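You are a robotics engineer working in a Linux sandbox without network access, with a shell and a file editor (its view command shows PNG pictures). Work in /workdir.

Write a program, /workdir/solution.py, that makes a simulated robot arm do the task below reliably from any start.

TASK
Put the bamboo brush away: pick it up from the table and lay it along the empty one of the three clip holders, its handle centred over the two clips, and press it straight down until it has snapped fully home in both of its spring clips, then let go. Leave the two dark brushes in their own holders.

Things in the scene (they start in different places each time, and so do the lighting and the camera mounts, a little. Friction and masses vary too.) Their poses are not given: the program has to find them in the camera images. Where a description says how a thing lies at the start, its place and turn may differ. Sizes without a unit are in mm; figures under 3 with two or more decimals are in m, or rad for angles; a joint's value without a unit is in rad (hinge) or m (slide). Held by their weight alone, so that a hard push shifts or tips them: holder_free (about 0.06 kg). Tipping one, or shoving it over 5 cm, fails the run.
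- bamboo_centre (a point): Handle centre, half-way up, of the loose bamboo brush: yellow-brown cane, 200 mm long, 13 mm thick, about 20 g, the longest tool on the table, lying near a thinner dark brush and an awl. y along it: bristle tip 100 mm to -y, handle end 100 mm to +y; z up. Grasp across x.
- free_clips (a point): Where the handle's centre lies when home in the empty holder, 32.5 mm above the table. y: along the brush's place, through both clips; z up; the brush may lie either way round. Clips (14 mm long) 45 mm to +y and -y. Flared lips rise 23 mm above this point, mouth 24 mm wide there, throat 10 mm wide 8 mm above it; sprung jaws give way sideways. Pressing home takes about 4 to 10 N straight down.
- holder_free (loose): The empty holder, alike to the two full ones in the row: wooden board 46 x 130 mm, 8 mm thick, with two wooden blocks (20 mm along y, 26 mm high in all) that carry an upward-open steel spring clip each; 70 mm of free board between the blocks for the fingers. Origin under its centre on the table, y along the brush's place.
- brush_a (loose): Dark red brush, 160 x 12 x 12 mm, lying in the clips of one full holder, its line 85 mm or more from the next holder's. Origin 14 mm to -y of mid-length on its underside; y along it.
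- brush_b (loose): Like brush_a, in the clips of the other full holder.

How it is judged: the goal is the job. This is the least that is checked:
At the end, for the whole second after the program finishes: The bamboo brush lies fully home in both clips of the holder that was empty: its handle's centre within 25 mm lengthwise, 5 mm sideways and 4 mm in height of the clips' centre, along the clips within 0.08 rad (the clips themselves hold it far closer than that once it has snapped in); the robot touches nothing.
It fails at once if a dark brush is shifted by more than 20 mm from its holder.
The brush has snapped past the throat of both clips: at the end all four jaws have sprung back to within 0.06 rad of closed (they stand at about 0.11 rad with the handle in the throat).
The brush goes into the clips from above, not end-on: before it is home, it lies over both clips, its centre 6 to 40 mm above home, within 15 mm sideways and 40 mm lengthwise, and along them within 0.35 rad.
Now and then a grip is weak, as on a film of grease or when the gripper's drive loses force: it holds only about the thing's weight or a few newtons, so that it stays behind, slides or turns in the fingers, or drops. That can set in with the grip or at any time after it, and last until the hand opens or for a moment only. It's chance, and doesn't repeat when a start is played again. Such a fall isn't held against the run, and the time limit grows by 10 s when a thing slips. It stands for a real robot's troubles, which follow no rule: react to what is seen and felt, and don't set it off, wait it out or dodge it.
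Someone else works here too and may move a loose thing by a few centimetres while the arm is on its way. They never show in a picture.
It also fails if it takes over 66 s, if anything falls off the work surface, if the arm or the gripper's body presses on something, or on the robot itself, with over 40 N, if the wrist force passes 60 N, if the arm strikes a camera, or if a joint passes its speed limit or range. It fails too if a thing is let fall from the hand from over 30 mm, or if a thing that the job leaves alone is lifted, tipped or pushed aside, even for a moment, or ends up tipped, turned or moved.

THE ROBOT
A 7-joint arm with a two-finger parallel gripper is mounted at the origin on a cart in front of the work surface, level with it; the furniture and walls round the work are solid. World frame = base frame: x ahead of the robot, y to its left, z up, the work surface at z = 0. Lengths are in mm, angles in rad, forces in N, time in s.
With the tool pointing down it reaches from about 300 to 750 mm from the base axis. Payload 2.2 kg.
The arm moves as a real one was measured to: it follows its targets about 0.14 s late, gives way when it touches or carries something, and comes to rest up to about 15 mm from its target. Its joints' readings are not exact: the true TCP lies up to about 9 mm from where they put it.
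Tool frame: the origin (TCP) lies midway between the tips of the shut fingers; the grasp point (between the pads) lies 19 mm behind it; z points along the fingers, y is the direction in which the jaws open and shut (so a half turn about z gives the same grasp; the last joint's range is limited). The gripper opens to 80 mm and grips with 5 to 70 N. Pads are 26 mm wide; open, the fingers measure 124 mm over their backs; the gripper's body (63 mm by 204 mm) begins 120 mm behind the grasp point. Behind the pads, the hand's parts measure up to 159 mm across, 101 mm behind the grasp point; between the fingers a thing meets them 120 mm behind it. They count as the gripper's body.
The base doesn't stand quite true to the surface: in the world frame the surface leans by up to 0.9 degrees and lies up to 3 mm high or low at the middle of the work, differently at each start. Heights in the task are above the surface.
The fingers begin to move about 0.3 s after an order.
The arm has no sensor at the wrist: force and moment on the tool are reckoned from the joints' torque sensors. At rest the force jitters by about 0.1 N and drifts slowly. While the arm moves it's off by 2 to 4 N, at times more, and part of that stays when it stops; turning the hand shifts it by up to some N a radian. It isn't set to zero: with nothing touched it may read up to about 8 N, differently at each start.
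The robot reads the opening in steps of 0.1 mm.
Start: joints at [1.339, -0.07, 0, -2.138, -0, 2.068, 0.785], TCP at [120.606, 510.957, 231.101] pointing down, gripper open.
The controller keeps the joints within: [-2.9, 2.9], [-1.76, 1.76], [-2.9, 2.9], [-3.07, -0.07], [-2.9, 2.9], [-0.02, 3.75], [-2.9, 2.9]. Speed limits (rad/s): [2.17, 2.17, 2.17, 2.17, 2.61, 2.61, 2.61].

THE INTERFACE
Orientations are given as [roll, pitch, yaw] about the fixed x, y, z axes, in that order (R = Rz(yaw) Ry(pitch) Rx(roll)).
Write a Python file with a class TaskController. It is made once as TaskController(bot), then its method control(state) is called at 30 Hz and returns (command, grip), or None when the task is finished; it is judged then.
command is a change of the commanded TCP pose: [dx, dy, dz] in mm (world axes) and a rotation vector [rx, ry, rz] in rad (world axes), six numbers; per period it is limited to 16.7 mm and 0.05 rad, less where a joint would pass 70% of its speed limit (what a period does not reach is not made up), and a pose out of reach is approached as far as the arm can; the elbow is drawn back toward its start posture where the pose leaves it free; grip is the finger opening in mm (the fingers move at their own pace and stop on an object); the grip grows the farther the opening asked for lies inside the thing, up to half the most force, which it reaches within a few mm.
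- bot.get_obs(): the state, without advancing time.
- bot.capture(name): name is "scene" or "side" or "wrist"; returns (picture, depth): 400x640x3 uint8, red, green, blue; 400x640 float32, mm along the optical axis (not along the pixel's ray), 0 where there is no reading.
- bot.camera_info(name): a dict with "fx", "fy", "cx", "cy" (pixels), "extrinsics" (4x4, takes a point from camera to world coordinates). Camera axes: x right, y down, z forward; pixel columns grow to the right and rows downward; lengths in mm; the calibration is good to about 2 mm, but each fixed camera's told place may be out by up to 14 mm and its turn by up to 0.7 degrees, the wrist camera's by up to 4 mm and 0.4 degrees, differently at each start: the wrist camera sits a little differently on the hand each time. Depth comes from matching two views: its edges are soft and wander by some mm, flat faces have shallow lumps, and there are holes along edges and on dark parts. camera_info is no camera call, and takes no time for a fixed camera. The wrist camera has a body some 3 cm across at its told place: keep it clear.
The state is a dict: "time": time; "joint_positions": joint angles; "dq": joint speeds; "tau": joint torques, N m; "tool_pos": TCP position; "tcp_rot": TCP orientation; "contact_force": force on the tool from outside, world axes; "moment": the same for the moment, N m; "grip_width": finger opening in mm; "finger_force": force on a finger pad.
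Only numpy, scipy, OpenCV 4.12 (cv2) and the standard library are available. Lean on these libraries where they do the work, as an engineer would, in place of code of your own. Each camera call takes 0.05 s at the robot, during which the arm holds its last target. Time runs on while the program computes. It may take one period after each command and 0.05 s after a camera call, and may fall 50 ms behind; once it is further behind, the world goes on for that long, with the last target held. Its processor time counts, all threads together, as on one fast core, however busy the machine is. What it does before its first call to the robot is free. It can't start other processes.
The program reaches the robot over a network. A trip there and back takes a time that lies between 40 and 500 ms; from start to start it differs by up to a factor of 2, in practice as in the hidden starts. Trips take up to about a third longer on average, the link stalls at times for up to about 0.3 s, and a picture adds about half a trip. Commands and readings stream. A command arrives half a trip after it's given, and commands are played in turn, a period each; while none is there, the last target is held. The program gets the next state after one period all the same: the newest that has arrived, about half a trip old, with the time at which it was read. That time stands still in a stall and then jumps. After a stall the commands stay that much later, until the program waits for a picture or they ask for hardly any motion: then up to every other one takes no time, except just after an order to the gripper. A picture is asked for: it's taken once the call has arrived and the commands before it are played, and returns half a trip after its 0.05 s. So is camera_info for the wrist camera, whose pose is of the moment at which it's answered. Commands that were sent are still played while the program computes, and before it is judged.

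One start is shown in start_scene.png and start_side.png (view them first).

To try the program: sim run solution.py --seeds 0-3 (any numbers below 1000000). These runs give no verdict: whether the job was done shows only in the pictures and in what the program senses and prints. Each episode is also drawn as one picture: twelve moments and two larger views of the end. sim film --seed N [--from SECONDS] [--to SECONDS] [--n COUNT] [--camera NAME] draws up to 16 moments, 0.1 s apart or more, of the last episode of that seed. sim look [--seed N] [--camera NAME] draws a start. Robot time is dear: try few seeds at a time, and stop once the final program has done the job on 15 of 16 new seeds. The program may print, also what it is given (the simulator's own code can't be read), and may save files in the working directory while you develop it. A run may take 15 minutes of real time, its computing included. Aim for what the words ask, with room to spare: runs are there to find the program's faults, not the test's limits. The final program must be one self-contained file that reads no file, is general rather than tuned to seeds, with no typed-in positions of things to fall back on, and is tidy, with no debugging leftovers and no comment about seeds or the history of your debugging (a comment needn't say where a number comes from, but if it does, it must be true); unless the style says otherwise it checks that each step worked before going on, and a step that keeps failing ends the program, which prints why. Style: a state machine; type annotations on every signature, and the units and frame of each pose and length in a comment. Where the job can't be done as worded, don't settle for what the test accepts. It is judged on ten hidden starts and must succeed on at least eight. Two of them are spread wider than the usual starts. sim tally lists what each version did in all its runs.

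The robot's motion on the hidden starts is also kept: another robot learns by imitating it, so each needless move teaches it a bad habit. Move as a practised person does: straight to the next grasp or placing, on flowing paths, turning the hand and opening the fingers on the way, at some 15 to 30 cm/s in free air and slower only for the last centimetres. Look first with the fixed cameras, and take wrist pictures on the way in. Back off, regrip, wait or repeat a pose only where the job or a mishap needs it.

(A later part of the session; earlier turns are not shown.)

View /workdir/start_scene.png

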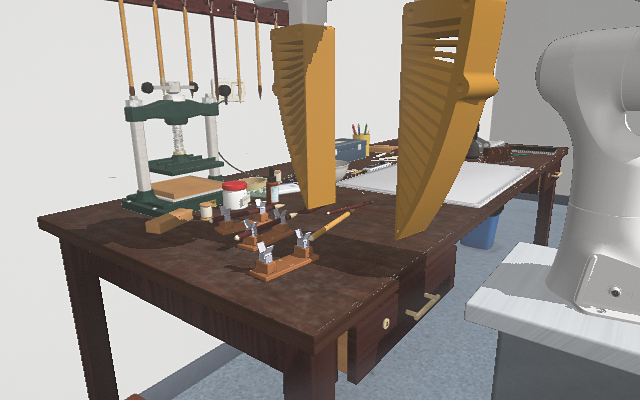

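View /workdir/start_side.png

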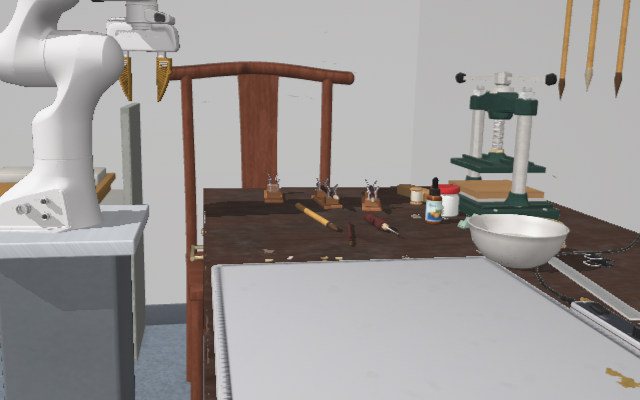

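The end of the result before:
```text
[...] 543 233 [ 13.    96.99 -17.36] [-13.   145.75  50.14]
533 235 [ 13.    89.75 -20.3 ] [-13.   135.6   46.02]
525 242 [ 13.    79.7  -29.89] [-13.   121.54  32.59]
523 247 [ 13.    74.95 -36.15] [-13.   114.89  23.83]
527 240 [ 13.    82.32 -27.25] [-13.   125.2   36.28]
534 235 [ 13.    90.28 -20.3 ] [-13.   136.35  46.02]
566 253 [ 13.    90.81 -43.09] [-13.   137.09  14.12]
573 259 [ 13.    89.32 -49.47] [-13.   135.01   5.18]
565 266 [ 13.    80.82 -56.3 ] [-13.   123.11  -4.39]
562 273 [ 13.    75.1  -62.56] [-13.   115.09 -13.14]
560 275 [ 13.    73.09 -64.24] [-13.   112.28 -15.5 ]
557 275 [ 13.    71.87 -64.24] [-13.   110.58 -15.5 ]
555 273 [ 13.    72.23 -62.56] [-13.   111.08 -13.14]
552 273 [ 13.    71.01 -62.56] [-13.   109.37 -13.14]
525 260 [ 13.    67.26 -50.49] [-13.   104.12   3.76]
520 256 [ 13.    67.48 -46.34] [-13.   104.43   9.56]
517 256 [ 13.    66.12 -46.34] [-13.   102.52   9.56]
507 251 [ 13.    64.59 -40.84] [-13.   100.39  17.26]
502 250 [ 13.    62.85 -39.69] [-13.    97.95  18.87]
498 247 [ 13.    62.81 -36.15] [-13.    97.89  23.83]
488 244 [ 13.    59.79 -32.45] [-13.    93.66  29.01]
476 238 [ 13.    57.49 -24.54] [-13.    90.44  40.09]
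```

```bash
cd /workdir; cat > part1.py <<'E'
"""Pick up the bamboo brush and press it into the empty clip holder.

Lengths are in mm, angles in rad, forces in N and times in s. Frames:
  world   the robot's base as its joint readings give it: x ahead, y left, z up;
  tool    origin between the fingertips, z along the fingers, y across the jaws,
          x along a held brush, toward the wrist camera's side;
  camera  x right, y down, z forward.
A "height" is measured from the table plane that the camera in question sees.
"""
from __future__ import annotations

from collections import Counter
from dataclasses import dataclass
from enum import Enum, auto
from typing import Any, Callable, Generator

import cv2
import numpy as np
from scipy.optimize import least_squares
from scipy.spatial.transform import Rotation

cv2.setNumThreads(1)

Array = np.ndarray
UP = np.array([0.0, 0.0, 1.0])  # world
PERIOD = 1 / 30                 # s

# The things, mm.
BRUSH_RADIUS = 6.5
BRUSH_HALF_LENGTH = 100.0
CANE_HALF_LENGTH = 80.0         # the yellow part, without the bristles
BOARD_HALF_LENGTH, BOARD_HALF_WIDTH, BOARD_HEIGHT = 65.0, 23.0, 8.0
CLIP_OFFSET = 45.0              # along the holder, from its centre
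HOME_HEIGHT = 32.5              # the handle's centre when home
LIP_HEIGHT = 55.5

# The robot, mm.
PAD_HALF_WIDTH = 13.0           # along tool x
FULL_OPENING = 80.0
REACH = (270.0, 790.0)          # from the base axis; things are sought in this ring


# --------------------------------------------------------------------------- geometry

def unit(vector: Array) -> Array:
    return vector / np.linalg.norm(vector, axis=-1, keepdims=True)


def heading(yaw: float) -> Array:
    """The level unit vector (world) at this yaw."""
    return np.array([np.cos(yaw), np.sin(yaw), 0.0])


def pointing_down(yaw: float) -> Rotation:
    """Tool orientation (tool to world) with the fingers down and tool x at this yaw."""
    return Rotation.from_euler("xyz", [np.pi, 0.0, yaw])


def pose_matrix(position: Array, rotation: Rotation) -> Array:
    """4x4 transform, mm, in the frame that position and rotation are given in."""
    pose = np.eye(4)
    pose[:3, :3], pose[:3, 3] = rotation.as_matrix(), position
    return pose


def transform(pose: Array, points: Array) -> Array:
    """Apply a 4x4 transform to points (..., 3), mm."""
    return points @ pose[:3, :3].T.astype(points.dtype) + pose[:3, 3].astype(points.dtype)


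def ramp(value: Array, low: float, high: float) -> Array:
    """0 at `low`, 1 at `high`, linear in between."""
    return np.clip((value - low) / (high - low), 0.0, 1.0)


def within_reach(x: Array, y: Array) -> Array:
    """Whether places (world, mm) lie ahead of the robot and within its reach."""
    return (x > REACH[0]) & (x * x + y * y < REACH[1] ** 2)


@dataclass
class Line:
    """A long thing: its centre (mm) and unit axis, in the world frame unless said otherwise."""
    centre: Array
    axis: Array

    @property
    def yaw(self) -> float:
        return float(np.arctan2(self.axis[1], self.axis[0]))

    def moved(self, pose: Array) -> Line:
        return Line(transform(pose, self.centre), pose[:3, :3] @ self.axis)

    def split(self, points: Array) -> tuple[Array, Array]:
        """Distances of points along the line from its centre, and away from it, mm."""
        along = (points - self.centre) @ self.axis
        away = points - self.centre - along[..., None] * self.axis
        return along, np.linalg.norm(away, axis=-1)


# ------------------------------------------------------------------------- perception

class View:
    """A colour and depth picture with its table plane and its colours relative to the table's."""

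    def __init__(self, picture: Array, depth: Array, info: dict[str, Any], pose: Array) -> None:
        self.picture, self.depth = picture, depth
        self.focal = np.array([info["fx"], info["fy"]])      # pixels
        self.principal = np.array([info["cx"], info["cy"]])  # pixels
        self.hidden = np.zeros(depth.shape, bool)            # pixels covered by the hand
        self.log_colour = cv2.LUT(picture, np.log(np.arange(256, dtype=np.float32) + 2))
        red, green, blue = cv2.split(self.log_colour)
        self.warmth, self.yellow, self.red = red - blue, green - blue, red - green
        on_table = self.place(pose)
        for channel in (self.warmth, self.yellow, self.red):
            channel -= np.median(channel[::4, ::4][on_table])

    def place(self, pose: Array) -> Array:
        """Set the camera's pose (camera to world, mm) and fit the table plane.

        Returns which pixels of every fourth row and column show the table.
        """
        self.pose = pose
        rows, columns = np.indices(self.depth.shape, np.float32)
        (fx, fy), (cx, cy) = self.focal.tolist(), self.principal.tolist()
        local = cv2.merge([(columns - cx) / fx * self.depth, (rows - cy) / fy * self.depth, self.depth])
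        self.cloud = cv2.transform(local, pose[:3])          # world, mm
        x, y, z = np.moveaxis(self.cloud[::4, ::4], -1, 0)
        colour = self.log_colour[::4, ::4]
        brown = colour[..., 0] - colour[..., 2] > 0.1
        likely = (self.depth[::4, ::4] > 0) & brown & within_reach(x, y) & (np.abs(z) < 40)
        self.plane = np.array([0.0, 0.0, np.median(z[likely]) if likely.any() else 0.0])
        for tolerance in (10.0, 5.0, 3.0, 2.0):
            inliers = likely & (np.abs(z - self.table_z(x, y)) < tolerance)
            if inliers.sum() < 100:
                raise TaskFailure("the camera does not see the table")
            design = np.column_stack([x[inliers], y[inliers], np.ones(inliers.sum())])
            self.plane = np.linalg.lstsq(design, z[inliers], rcond=None)[0]
        self.height = self.cloud[..., 2] - self.table_z(self.cloud[..., 0], self.cloud[..., 1])
        return inliers

    def table_z(self, x: Array | float, y: Array | float) -> Array:
        """World z of the table at world x and y, mm."""
        slope_x, slope_y, level = self.plane.tolist()
        return slope_x * x + slope_y * y + level

    def above_table(self, xy: Array, height: Array | float) -> Array:
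        """World points (mm) at a height over world places (..., 2 or 3)."""
        x, y = xy[..., 0], xy[..., 1]
        return np.stack([x, y, self.table_z(x, y) + height], axis=-1)

    def height_of(self, point: Array) -> float:
        """Height of a world point, mm."""
        return float(point[2] - self.table_z(point[0], point[1]))

    def project(self, points: Array, pose: Array | None = None) -> Array:
        """Pixels (column, row) of points, mm, in the frame that the camera's pose is given in."""
        local = transform(np.linalg.inv(self.pose if pose is None else pose), points)
        return local[..., :2] / np.maximum(local[..., 2:], 1.0) * self.focal + self.principal

    def sees(self, pixels: Array) -> Array:
        """Whether pixels (n, m, 2) lie in the picture and clear of the hand."""
        return sample((~self.hidden).astype(np.float32), pixels) > 0.99

    def hide(self, mask: Array, margin: int) -> None:
        """Mark pixels, and a margin (pixels) round them, as covered by the hand."""
        self.hidden |= cv2.dilate(mask.astype(np.uint8), np.ones((2 * margin + 1,) * 2, np.uint8)) > 0


class TaskFailure(Exception):
    """The job cannot go on; the message says why."""


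def sample(image: Array, pixels: Array) -> Array:
    """Interpolate an image at pixels (n, m, 2); zero outside it."""
    return cv2.remap(image, pixels.astype(np.float32), None, cv2.INTER_LINEAR)


def locate_edges(view: View, pixels: Array, outward: Array, search: int) -> tuple[Array, Array]:
    """Find where yellow ends, within `search` pixels of each pixel along its outward normal.

    Returns the edge points (pixels, to a fraction) and which of them are clear edges.
    """
    steps = np.arange(-search - 2, search + 2.1, 0.5)
    profile = sample(view.yellow, pixels[:, None] + steps[:, None] * outward[:, None])
    drop = profile[:, :-8] - profile[:, 8:]
    drop = cv2.blur(drop, (5, 1))
    rough = pixels + steps[4:-4][drop.argmax(axis=1), None] * outward
    steps = np.arange(-3.5, 3.6, 0.5)
    across = rough[:, None] + steps[:, None] * outward[:, None]
    colour = sample(view.picture, across).astype(float)
    inside, outside = colour[:, :2].mean(1, keepdims=True), colour[:, -2:].mean(1, keepdims=True)
    contrast = ((inside - outside) ** 2).sum(-1) + 1e-6
    share = ((colour - outside) * (inside - outside)).sum(-1) / contrast
    shift = (np.clip(share, 0, 1).mean(axis=1) - 0.5) * len(steps) * 0.5
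    clear = (drop.max(axis=1) > 0.12) & (contrast[:, 0] > 12 ** 2) & view.sees(across).all(axis=1)
    return rough + shift[:, None] * outward, clear


def image_normals(view: View, points: Array, along: Array, outward: Array,
                  pose: Array | None = None) -> tuple[Array, Array]:
    """Pixels of points on edges that run `along`, and the edges' outward unit normals in the picture."""
    pixels = view.project(points, pose)
    tangent = unit(view.project(points + along, pose) - pixels)
    normal = tangent[:, ::-1] * [1, -1]
    side = np.sign(((view.project(points + outward, pose) - pixels) * normal).sum(-1))
    return pixels, normal * side[:, None]


def calibrate_mount(view: View, told: Array, opening: float) -> Array | None:
    """Correct the wrist camera's pose (camera to tool, mm) by the outline of the open fingers."""
    points, along, outward = [], [], []  # tool frame, mm
    for side in (-1, 1):
        tip = [([x, side * opening / 2, 0], [1, 0, 0]) for x in np.linspace(-9, 8, 16)]
        rear = [([-PAD_HALF_WIDTH, side * opening / 2, z], [0, 0, 1]) for z in np.linspace(-10, -85, 24)]
        for point, direction in tip + rear:
            points.append(point), along.append(direction), outward.append([0, -side, 0])
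    points, along, outward = (np.array(rows, float) for rows in (points, along, outward))
    spread = np.array([2.5, 2.5, 2.5, 0.004, 0.004, 0.004])  # of the mount: mm and rad

    def corrected(change: Array) -> Array:
        return told @ pose_matrix(change[:3], Rotation.from_rotvec(change[3:]))

    change = np.zeros(6)
    for search in (18, 4):
        pixels, normals = image_normals(view, points, along, outward, corrected(change))
        edges, clear = locate_edges(view, pixels, normals, search)
        if clear.sum() < len(points) / 2:
            return None

        def misfit(trial: Array) -> Array:
            gaps = ((view.project(points, corrected(trial)) - edges) * normals).sum(-1)
            return np.concatenate([gaps[clear] / 0.5, trial / spread])

        change = least_squares(misfit, change, loss="soft_l1", x_scale=spread, max_nfev=12).x
    return corrected(change) if np.all(np.abs(change) < 3 * spread) else None


class TopView:
    """A square grid over the table, on which patterns are matched at every place and yaw."""

    def __init__(self, view: View, low: Array, high: Array, cell: float, yaw_count: int) -> None:
        # low, high: the corners, world x and y in mm; cell: mm.
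        self.view, self.cell = view, cell
        self.places = np.stack(np.meshgrid(np.arange(low[0], high[0], cell),
                                           np.arange(low[1], high[1], cell)), axis=-1)
        self.yaws = np.arange(yaw_count) * np.pi / yaw_count
        self.reachable = within_reach(self.places[..., 0], self.places[..., 1])

    def layer(self, feature: Array, height: float) -> Array:
        """A feature of the picture laid onto the plane at this height (mm); zero where unseen."""
        pixels = self.view.project(self.view.above_table(self.places, height))
        return sample(np.where(self.view.hidden, np.float32(0), feature), pixels)

    def match(self, layer: Array, pattern: Callable[[Array, Array], Array], radius: float) -> Array:
        """Scores (yaw, row, column) of a pattern over |along| and |across| (mm) of this radius."""
        count = int(radius / self.cell)
        y, x = np.mgrid[-count:count + 1, -count:count + 1] * self.cell
        kernels = (pattern(np.abs(x * np.cos(yaw) + y * np.sin(yaw)),
                           np.abs(y * np.cos(yaw) - x * np.sin(yaw))) for yaw in self.yaws)
        return np.stack([cv2.filter2D(layer, -1, kernel.astype(np.float32), borderType=cv2.BORDER_CONSTANT)
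                         for kernel in kernels])

    def best(self, scores: Array, height: float) -> tuple[Line, float]:
        """The reachable place with the best score, as a line at this height (mm), and the score."""
        scores = scores * self.reachable
        turn, row, column = np.unravel_index(scores.argmax(), scores.shape)
        centre = self.view.above_table(self.places[row, column], height)
        return Line(centre, heading(self.yaws[turn])), float(scores[turn, row, column])


def mean_over(region: Array) -> Array:
    """Kernel that averages over a region."""
    return region / region.sum()


def spot_brush(view: View) -> Line | None:
    """Roughly where the bamboo brush lies on the table, from a fixed camera."""
    def bar(along: Array, across: Array) -> Array:
        beside = (along < CANE_HALF_LENGTH) & (across > 20) & (across < 32)
        beyond = (along > CANE_HALF_LENGTH) & (along < CANE_HALF_LENGTH + 25) & (across < 7)
        return (mean_over((along < CANE_HALF_LENGTH) & (across < 7))
                - 0.6 * mean_over(beside) - 0.2 * mean_over(beyond))

    # Cane is yellower and less red than the holders' wood, and lies lower than the clutter.
    cane = ramp(view.yellow, 0.1, 0.3) * ramp(view.yellow - 3 * view.red, 0.15, 0.45)
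    cane *= (view.height < 30) | (view.depth == 0)
    top = TopView(view, np.array([200.0, -600.0]), np.array([880.0, 600.0]), 4.0, 24)
    line, score = top.best(top.match(top.layer(cane, BRUSH_RADIUS), bar, 108), BRUSH_RADIUS)
    return line if score > 0.2 else None


def spot_empty_holder(view: View, around: Array, half_size: Array) -> Line | None:
    """Roughly where the empty holder's home line is, within half_size (mm) of a world place."""
    def board(along: Array, across: Array) -> Array:
        margin = np.maximum(along - BOARD_HALF_LENGTH, across - BOARD_HALF_WIDTH)
        return mean_over(margin < 0) - 0.7 * mean_over((margin > 1) & (margin < 13))

    def clips(along: Array, across: Array) -> Array:
        return mean_over((np.abs(along - CLIP_OFFSET) < 7) & (across < 11))

    top = TopView(view, around[:2] - half_size, around[:2] + half_size, 4.0, 24)
    wood = ramp(view.yellow, 0.08, 0.24)
    steel = ramp(-view.warmth, 0.12, 0.3)
    wood_score = top.match(top.layer(2 * wood - 1, BOARD_HEIGHT), board, 88) / 2
    steel_score = top.match(top.layer(steel, HOME_HEIGHT + 10), clips, 56)
    scores = (wood_score + 0.4 * steel_score) * (steel_score > 0.12)
    found = []
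    for _ in range(3):
        line, score = top.best(scores, HOME_HEIGHT)
        if score < 0.35:
            break
        found.append((dark_red_share(view, line), score, line))
        along, away = line.split(view.above_table(top.places, HOME_HEIGHT))
        scores[:, (np.abs(along) < 110) & (away < 50)] = 0
    view.found = found
    empty = [(score - 2 * share, line) for share, score, line in found if share < 0.3]
    return max(empty, key=lambda entry: entry[0])[1] if empty else None


def dark_red_share(view: View, home: Line) -> float:
    """How much of the visible stretch between a holder's clips shows a dark red brush."""
    along, across = np.meshgrid(np.linspace(-32, 32, 17), np.linspace(-8, 8, 9), indexing="ij")
    points = home.centre + along[..., None] * home.axis + across[..., None] * np.cross(UP, home.axis)
    pixels = view.project(points)
    seen = view.sees(pixels)
    red = (sample(view.red - view.yellow, pixels) > 0.25) & seen
    return float((red.sum(axis=1) >= 2).sum() / max(seen.any(axis=1).sum(), 4))


def fit_holder(view: View, rough: Line) -> Line | None:
    """The home line, to a fraction of a mm, from the outline of the holder's board."""
    outline = []  # holder frame (along, across), mm: a point and the outward normal there
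    for side in (-1, 1):
        outline += [(s, side * BOARD_HALF_WIDTH, 0, side) for s in np.linspace(-62, 62, 42)]
        outline += [(side * BOARD_HALF_LENGTH, s, side, 0) for s in np.linspace(-20, 20, 12)]
    outline = np.array(outline)

    def laid_out(place: Array) -> tuple[Array, Array]:
        """World points and normals of the outline for a place (world x, y in mm; yaw)."""
        axes = np.array([heading(place[2]), heading(place[2] + np.pi / 2)])
        points, outward = outline[:, :2] @ axes + [place[0], place[1], 0], outline[:, 2:] @ axes
        # A side that faces the camera shows its lower edge against the table.
        facing = ((view.pose[:3, 3] - points) * outward).sum(-1) > 0
        return view.above_table(points, np.where(facing, 0.0, BOARD_HEIGHT)), outward

    place = start = np.array([rough.centre[0], rough.centre[1], rough.yaw])
    for search in (12, 4):
        points, outward = laid_out(place)
        pixels, normals = image_normals(view, points, np.cross(UP, outward), outward)
        edges, clear = locate_edges(view, pixels, normals, search)
        # Blocks and clips that stand out over the board's edge are not its outline.
        clear &= sample(view.height, (edges - normals)[None])[0] < BOARD_HEIGHT + 3

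        def misfit(trial: Array) -> Array:
            gaps = ((view.project(laid_out(trial)[0]) - edges) * normals).sum(-1)
            return np.concatenate([gaps[clear], (trial - start) / [30, 30, 0.5]])

        fit = least_squares(misfit, place, loss="soft_l1", f_scale=0.5, x_scale=[1, 1, 0.02], max_nfev=12)
        place = fit.x
    agreeing = outline[clear][np.abs(fit.fun[:-3]) < 1.0]
    long_sides = agreeing[agreeing[:, 3] != 0]
    view.dbg = (edges[clear], len(long_sides), len(agreeing), np.abs(fit.fun[:-3]).mean())
    if len(long_sides) < 12 or np.ptp(long_sides[:, 0]) < 40:
        return None
    ends = view.above_table(place[:2] + np.outer([-1, 1], heading(place[2])[:2]), HOME_HEIGHT)
    return Line(ends.mean(axis=0), unit(ends[1] - ends[0]))


def find_brush(view: View, region: Array | None = None) -> Line | None:
    """The bamboo brush in a wrist picture, at any height and slope: a long, narrow, yellow ridge.

    region: the pixels to consider, all if None.
    """
    usable = (view.depth > 0) & ~view.hidden
    # A closing fills in whatever is narrow and nearer than its surroundings.
    behind = cv2.morphologyEx(view.depth, cv2.MORPH_CLOSE, np.ones((45, 45), np.uint8))
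    ridge = usable & (behind - view.depth > 3) & (view.height > 3)
    if region is not None:
        ridge &= region
    cane = ridge & (view.yellow > 0.2) & (view.height > BOARD_HEIGHT + 0.5)
    points = view.cloud[cane][::3].astype(float)  # world, mm
    if len(points) < 40:
        return None

    def covered_length(line: Line) -> float:
        """Length (mm) along the line over which cane lies close to it and none lies beside it."""
        along, away = line.split(points)
        bins = np.clip(along / 5 + 50, 0, 100).astype(int)
        on, beside = (np.bincount(bins[zone], minlength=101)
                      for zone in (away < 5, (away > 10) & (away < 16)))
        return 5.0 * np.count_nonzero((on >= 3) & (on > 2 * beside))

    pairs = points[np.random.default_rng(0).integers(len(points), size=(160, 2))]
    guesses = [Line(a, unit(b - a)) for a, b in pairs if 25 < np.linalg.norm(b - a) < 170][:60]
    if not guesses:
        return None
    line = max(guesses, key=covered_length)
    for _ in range(3):
        near = points[line.split(points)[1] < 7]
        fit = cv2.fitLine(near.astype(np.float32), cv2.DIST_HUBER, 0, 0.01, 0.01).ravel().astype(float)
        line = Line(fit[3:], fit[:3])
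    if covered_length(line) < 45:
        return None

    # The cap and the bristles are not cane, so the ends are where the ridge stops.
    along, away = line.split(view.cloud[ridge | (usable & (view.yellow > 0.2))].astype(float))
    along = np.sort(along[away < 9])
    stretch = max(np.split(along, np.flatnonzero(np.diff(along) > 12) + 1), key=len)
    ends = np.array([stretch[0], stretch[-1]])
    beyond = line.centre + np.outer(ends + [-6, 6], line.axis)
    end_seen = view.sees(view.project(beyond)[None])[0]
    from_ends = ends + [BRUSH_HALF_LENGTH, -BRUSH_HALF_LENGTH]
    middle = from_ends[end_seen].mean() if end_seen.any() else ends.mean()
    view.dbg_brush = (covered_length(line), np.ptp(ends).round(), end_seen)
    # The points lie on the side that faces the camera.
    toward_camera = unit(np.cross(line.axis, np.cross(view.pose[:3, 3] - line.centre, line.axis)))
    return Line(line.centre + middle * line.axis - 0.7 * BRUSH_RADIUS * toward_camera, line.axis)
E
cat > t1.py <<'E'
import pickle,glob,time,numpy as np,cv2
from part1 import *
np.set_printoptions(precision=3,suppress=True,linewidth=200)
def draw(im,v,l,h,c):
    a,b=v.project(np.array([l.centre-h*l.axis,l.centre+h*l.axis]))
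    cv2.line(im,tuple(a.round().astype(int)),tuple(b.round().astype(int)),c,1)
rows=[]
for f in sorted(glob.glob('d/p_*.pk')):
    o=pickle.load(open(f,'rb'));r=[]
    t=time.time();(im,d),ci=o['side'];v=View(im,d,ci,ci['extrinsics']);t1=time.time();b=spot_brush(v);print('side',t1-t,time.time()-t1,b)
    im=im.copy();draw(im,v,b,80,(0,0,255));r.append(im[140:310,200:500])
    (im,d),ci=o['scene'];v=View(im,d,ci,ci['extrinsics']);t=time.time();h=spot_empty_holder(v,np.array([540.,100]),np.array([340.,500]));print(time.time()-t,[(round(a,2),round(b,2),l.centre.round()) for a,b,l in v.found])
    im=im.copy()
    for a,b,l in v.found: draw(im,v,l,60,(0,255,0) if l is h else (0,0,255))
    r.append(im[150:320,130:430]);rows.append(np.hstack(r))
cv2.imwrite('a.png',cv2.resize(np.vstack([np.hstack(rows[i:i+2]) for i in (0,2,4)]),None,fx=1.6,fy=1.6)[...,::-1])
log,pics=pickle.load(open('d/e1.pk','rb'))
told=None
for i,(n,(im,d),ci,t0,t1,t2) in enumerate(pics):
    if n!='wrist':continue
    T=pose_matrix(t2['tool_pos'],Rotation.from_euler('xyz',t2['tcp_rot']))
    if told is None: told=np.linalg.inv(T)@ci['extrinsics'];continue
    v=View(im,d,ci,ci['extrinsics'])
    if i in(1,2,4):
        t=time.time();m=calibrate_mount(v,told,t2['grip_width']);D=np.linalg.inv(told)@m
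        print(time.time()-t,m[:3,3]-told[:3,3],Rotation.from_matrix(D[:3,:3]).as_rotvec()*1000)
        if i==2:M=m
    if i>2:
        v.place(T@M);print('table',v.table_z(340,0))
    v.hide((v.depth>0)&(v.depth<187)&(v.yellow>.5),4)
    t=time.time();b=find_brush(v);print(i,time.time()-t,b,getattr(v,'dbg_brush',0))
    t=time.time();spot_empty_holder(v,v.pose[:3,3],np.array([250.,200]));t1=time.time()
    for a,b,l in v.found:
        h=fit_holder(v,l);print('   ',round(t1-t,3),round(time.time()-t1,3),round(a,2),round(b,2),l.centre,h and (h.centre,h.yaw),v.dbg[1:])
E
OMP_NUM_THREADS=1 python3 t1.py
```

View /workdir/a.png

```text
side 0.5682883262634277 0.56597900390625 Line(centre=array([616.   , -16.   ,  13.952]), axis=array([0.131, 0.991, 0.   ]))
0.9278030395507812 [(0.0, 0.98, array([428., 120.,  20.])), (0.94, 0.89, array([660., 200.,  23.])), (0.94, 0.74, array([540., 160.,  21.]))]
side 0.34950971603393555 0.41304826736450195 Line(centre=array([ 536.   , -104.   ,   -3.582]), axis=array([-0.131,  0.991,  0.   ]))
0.9895312786102295 [(0.76, 0.94, array([448., 160.,  25.])), (0.0, 0.9, array([628., 140.,  23.])), (0.94, 0.87, array([724., 172.,  22.]))]
side 0.008633613586425781 0.42168092727661133 Line(centre=array([ 460.  , -128.  ,    4.02]), axis=array([0., 1., 0.]))
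0.7659647464752197 [(0.0, 0.89, array([540., 232.,  36.])), (0.76, 0.89, array([416., 256.,  37.])), (0.0, 0.77, array([436.,  92.,  34.]))]
side 0.009695291519165039 0.49898314476013184 Line(centre=array([616.   , -44.   ,  -6.861]), axis=array([-0.383,  0.924,  0.   ]))
0.7413156032562256 [(0.0, 0.95, array([588., 216.,  32.])), (0.88, 0.92, array([480., 112.,  30.])), (0.18, 0.7, array([640., 148.,  34.]))]
side 0.00971078872680664 0.3831028938293457 Line(centre=array([596.   , -80.   ,   8.692]), axis=array([-0.259,  0.966,  0.   ]))
0.6884551048278809 [(0.0, 1.0, array([348., 240.,  42.])), (0.76, 0.88, array([548., 172.,  40.])), (0.76, 0.82, array([668., 128.,  38.]))]
side 0.00845646858215332 0.395155668258667 Line(centre=array([ 612.   , -144.   ,   13.977]), axis=array([-0.259,  0.966,  0.   ]))
0.7843177318572998 [(0.94, 0.97, array([332., 168.,  37.])), (0.94, 0.95, array([444., 144.,  37.])), (0.0, 0.94, array([580., 132.,  37.]))]
0.0212557315826416 [ 3.257 -1.734  0.123] [5.014 3.042 5.131]
1 0.02292037010192871 Line(centre=array([770.64 , -72.08 ,  54.934]), axis=array([-0.034, -0.044,  0.998])) (np.float64(45.0), np.float64(96.0), array([ True,  True]))
    0.302 0.014 1.0 0.65 [462.164  82.424  38.586] (array([457.264,  85.491,  38.604]), 1.1314668719064915) (42, 53, np.float64(1.5069583288004877))
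0.018101215362548828 [ 3.32  -1.769  0.054] [4.697 3.268 5.349]
2 0.019345998764038086 Line(centre=array([768.422, -74.694,  49.366]), axis=array([-0.111, -0.05 ,  0.993])) (np.float64(55.0), np.float64(85.0), array([ True,  True]))
    0.291 0.017 1.0 0.68 [459.6    81.608  37.943] (array([456.056,  82.74 ,  37.942]), 1.13069589137692) (42, 54, np.float64(1.5413368275220118))
Traceback (most recent call last):
  File "/workdir/t1.py", line 25, in <module>
    t=time.time();m=calibrate_mount(v,told,t2['grip_width']);D=np.linalg.inv(told)@m
                                                               ~~~~~~~~~~~~~~~~~~~^~
ValueError: matmul: Input operand 1 does not have enough dimensions (has 0, gufunc core with signature (n?,k),(k,m?)->(n?,m?) requires 1)
```

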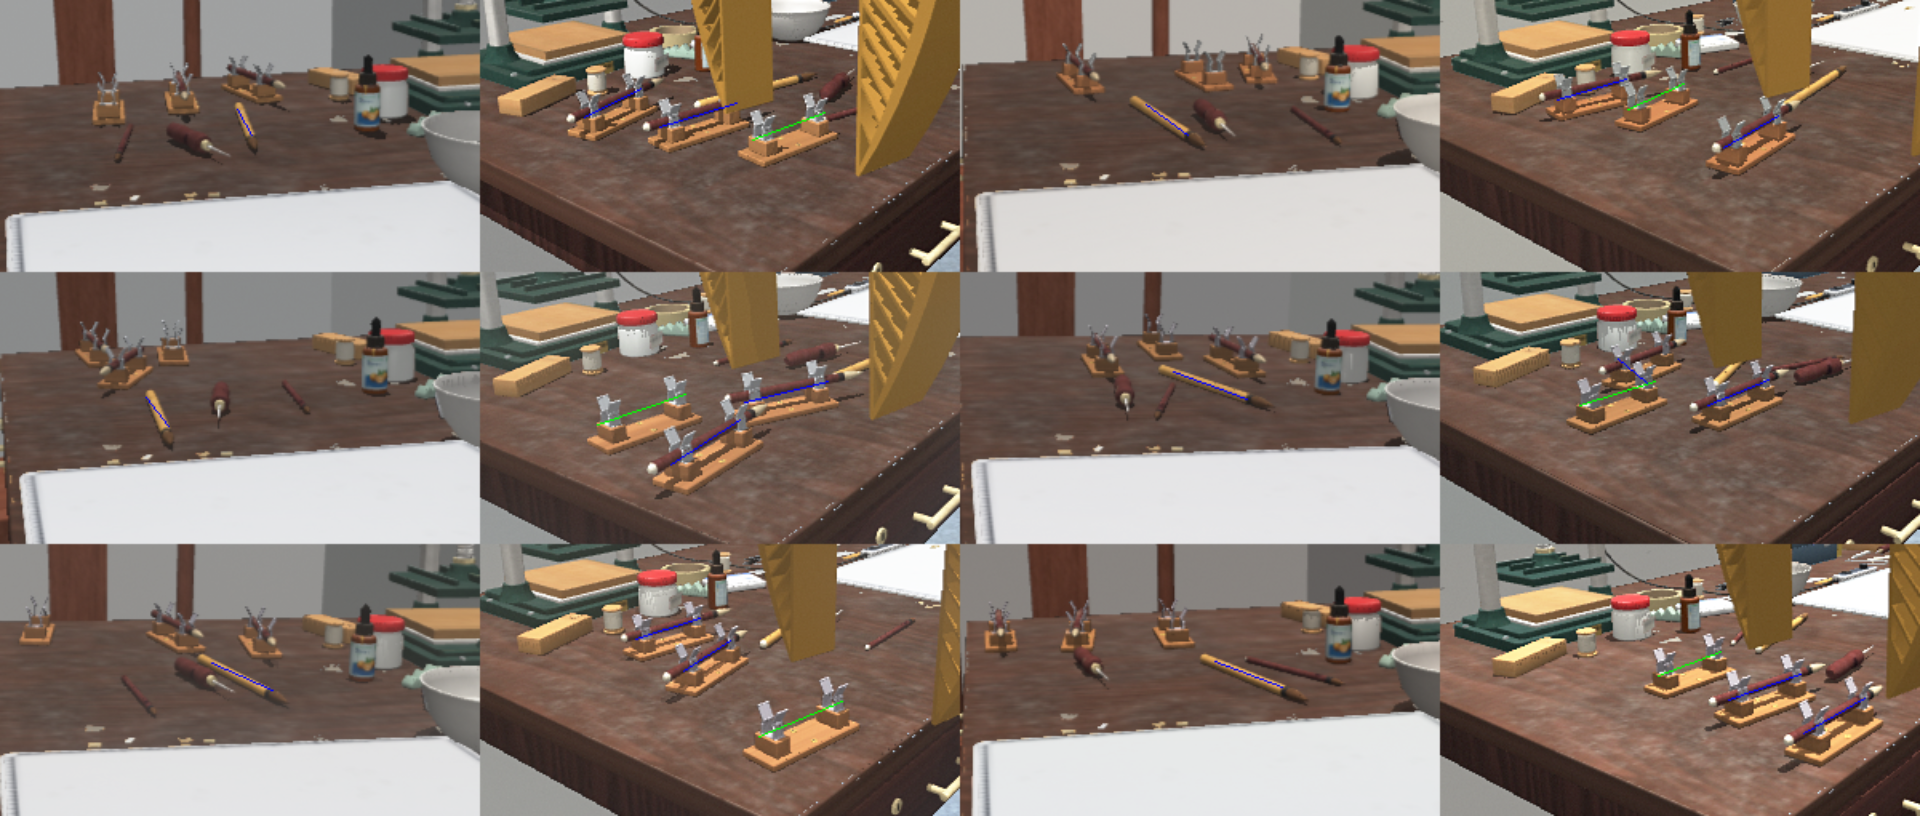

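```bash
cd /workdir; python3 - <<'E'
import re
s=open('part1.py').read()
a=s.index("        kernels = (pattern(");b=s.index("    def best(")
s=s[:a]+'''        padded = np.pad(layer, count)
        kernels = (pattern(np.abs(x * np.cos(yaw) + y * np.sin(yaw)),
                           np.abs(y * np.cos(yaw) - x * np.sin(yaw))) for yaw in self.yaws)
        return np.stack([cv2.matchTemplate(padded, kernel.astype(np.float32), cv2.TM_CCORR)
                         for kernel in kernels])

'''+s[b:]
a=s.index("def dark_red_share");b=s.index("def fit_holder")
s=s[:a]+'''def dark_red_share(view: View, home: Line) -> float:
    """The dark red area round a holder's centre, as a share of what a brush in it would show."""
    x, y = np.mgrid[-36:37:2, -36:37:2]  # world, mm from the centre
    pixels = view.project(home.centre + np.stack([x, y, 0 * x], axis=-1))
    seen = view.sees(pixels) & (np.hypot(x, y) <= 36)
    red = (sample(view.red - view.yellow, pixels) > 0.25) & seen
    return float(red.sum() / (0.2 * max(seen.sum(), 300)))


'''+s[b:]
open('part1.py','w').write(s)
E
sed -i 's/if i in(1,2,4)/if i in(1,2)/' t1.py; OMP_NUM_THREADS=1 python3 t1.py
```

```text
side 0.029309988021850586 0.049179792404174805 Line(centre=array([616.   , -16.   ,  13.952]), axis=array([0.131, 0.991, 0.   ]))
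0.23618245124816895 [(0.0, 0.98, array([428., 120.,  20.])), (1.56, 0.89, array([660., 200.,  23.])), (1.74, 0.74, array([540., 160.,  21.]))]
side 0.011945962905883789 0.032823801040649414 Line(centre=array([ 536.   , -104.   ,   -3.582]), axis=array([-0.131,  0.991,  0.   ]))
0.17005109786987305 [(1.1, 0.94, array([448., 160.,  25.])), (0.0, 0.9, array([628., 140.,  23.])), (2.14, 0.87, array([724., 172.,  22.]))]
side 0.010382413864135742 0.032642364501953125 Line(centre=array([ 460.  , -128.  ,    4.02]), axis=array([0., 1., 0.]))
0.0673360824584961 [(0.0, 0.89, array([540., 232.,  36.])), (0.76, 0.89, array([416., 256.,  37.])), (1.12, 0.77, array([436.,  92.,  34.]))]
side 0.008175134658813477 0.03419184684753418 Line(centre=array([616.   , -44.   ,  -6.861]), axis=array([-0.383,  0.924,  0.   ]))
0.22282147407531738 [(0.0, 0.95, array([588., 216.,  32.])), (1.36, 0.92, array([480., 112.,  30.])), (0.41, 0.7, array([640., 148.,  34.]))]
side 0.00929713249206543 0.03303074836730957 Line(centre=array([596.   , -80.   ,   8.692]), axis=array([-0.259,  0.966,  0.   ]))
0.06905007362365723 [(0.0, 1.0, array([348., 240.,  42.])), (0.78, 0.88, array([548., 172.,  40.])), (1.22, 0.82, array([668., 128.,  38.]))]
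side 0.008771419525146484 0.03339505195617676 Line(centre=array([ 612.   , -144.   ,   13.977]), axis=array([-0.259,  0.966,  0.   ]))
0.07123017311096191 [(1.14, 0.97, array([332., 168.,  37.])), (1.55, 0.95, array([444., 144.,  37.])), (0.0, 0.94, array([580., 132.,  37.]))]
0.019698381423950195 [ 3.257 -1.734  0.123] [5.014 3.042 5.131]
1 0.02384352684020996 Line(centre=array([770.64 , -72.08 ,  54.934]), axis=array([-0.034, -0.044,  0.998])) (np.float64(45.0), np.float64(96.0), array([ True,  True]))
    0.025 0.014 0.99 0.65 [462.164  82.424  38.586] (array([457.264,  85.491,  38.604]), 1.1314668719064915) (42, 53, np.float64(1.5069583288004877))
0.018215656280517578 [ 3.32  -1.769  0.054] [4.697 3.268 5.349]
2 0.019887208938598633 Line(centre=array([768.422, -74.694,  49.366]), axis=array([-0.111, -0.05 ,  0.993])) (np.float64(55.0), np.float64(85.0), array([ True,  True]))
    0.026 0.017 0.98 0.68 [459.6    81.608  37.943] (array([456.056,  82.74 ,  37.942]), 1.13069589137692) (42, 54, np.float64(1.5413368275220118))
table 3.609220595982142
4 0.020885467529296875 Line(centre=array([498.046, 182.621,  15.677]), axis=array([0.117, 0.993, 0.015])) (np.float64(60.0), np.float64(53.0), array([ True, False]))
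    0.024 0.018 1.1 0.71 [464.256  84.705  37.442] (array([456.439,  89.234,  37.42 ]), 1.116166494583195) (31, 36, np.float64(0.6879212613349905))
table 4.137633119241015
5 0.015848398208618164 None 0
    0.026 0.015 0.92 0.57 [455.622  87.679  38.004] (array([458.978,  88.08 ,  38.029]), 1.122564444993559) (40, 50, np.float64(0.882563991344841))
table 4.086495384998557
6 0.021140098571777344 Line(centre=array([557.395, 238.339,  12.27 ]), axis=array([ 0.996, -0.085,  0.004])) (np.float64(70.0), np.float64(51.0), array([ True,  True]))
    0.027 0.017 0.0 0.57 [553.924 231.178  40.077] (array([556.831, 233.601,  40.119]), 1.4416265312435586) (15, 26, np.float64(1.8379710250198271))
    0.027 0.033 0.91 0.36 [457.924  87.178  38.167] (array([459.474,  88.465,  38.189]), 1.10908096677375) (18, 26, np.float64(1.242468948650566))
table 4.365987779409011
7 0.02046990394592285 Line(centre=array([457.085, 148.393,  11.632]), axis=array([-0.057,  0.998, -0.004])) (np.float64(70.0), np.float64(80.0), array([ True, False]))
    0.024 0.017 1.22 0.56 [447.409  93.096  38.258] None (1, 9, np.float64(0.18814957918058595))
table 4.323396378865986
8 0.02220606803894043 Line(centre=array([438.789, 157.918,  10.995]), axis=array([-0.137,  0.991, -0.007])) (np.float64(50.0), np.float64(62.0), array([ True, False]))
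    0.024 0.017 1.05 0.56 [451.119  91.531  38.305] (array([459.072,  89.939,  38.339]), 1.1164010884765123) (18, 27, np.float64(0.7744991662859598))
```

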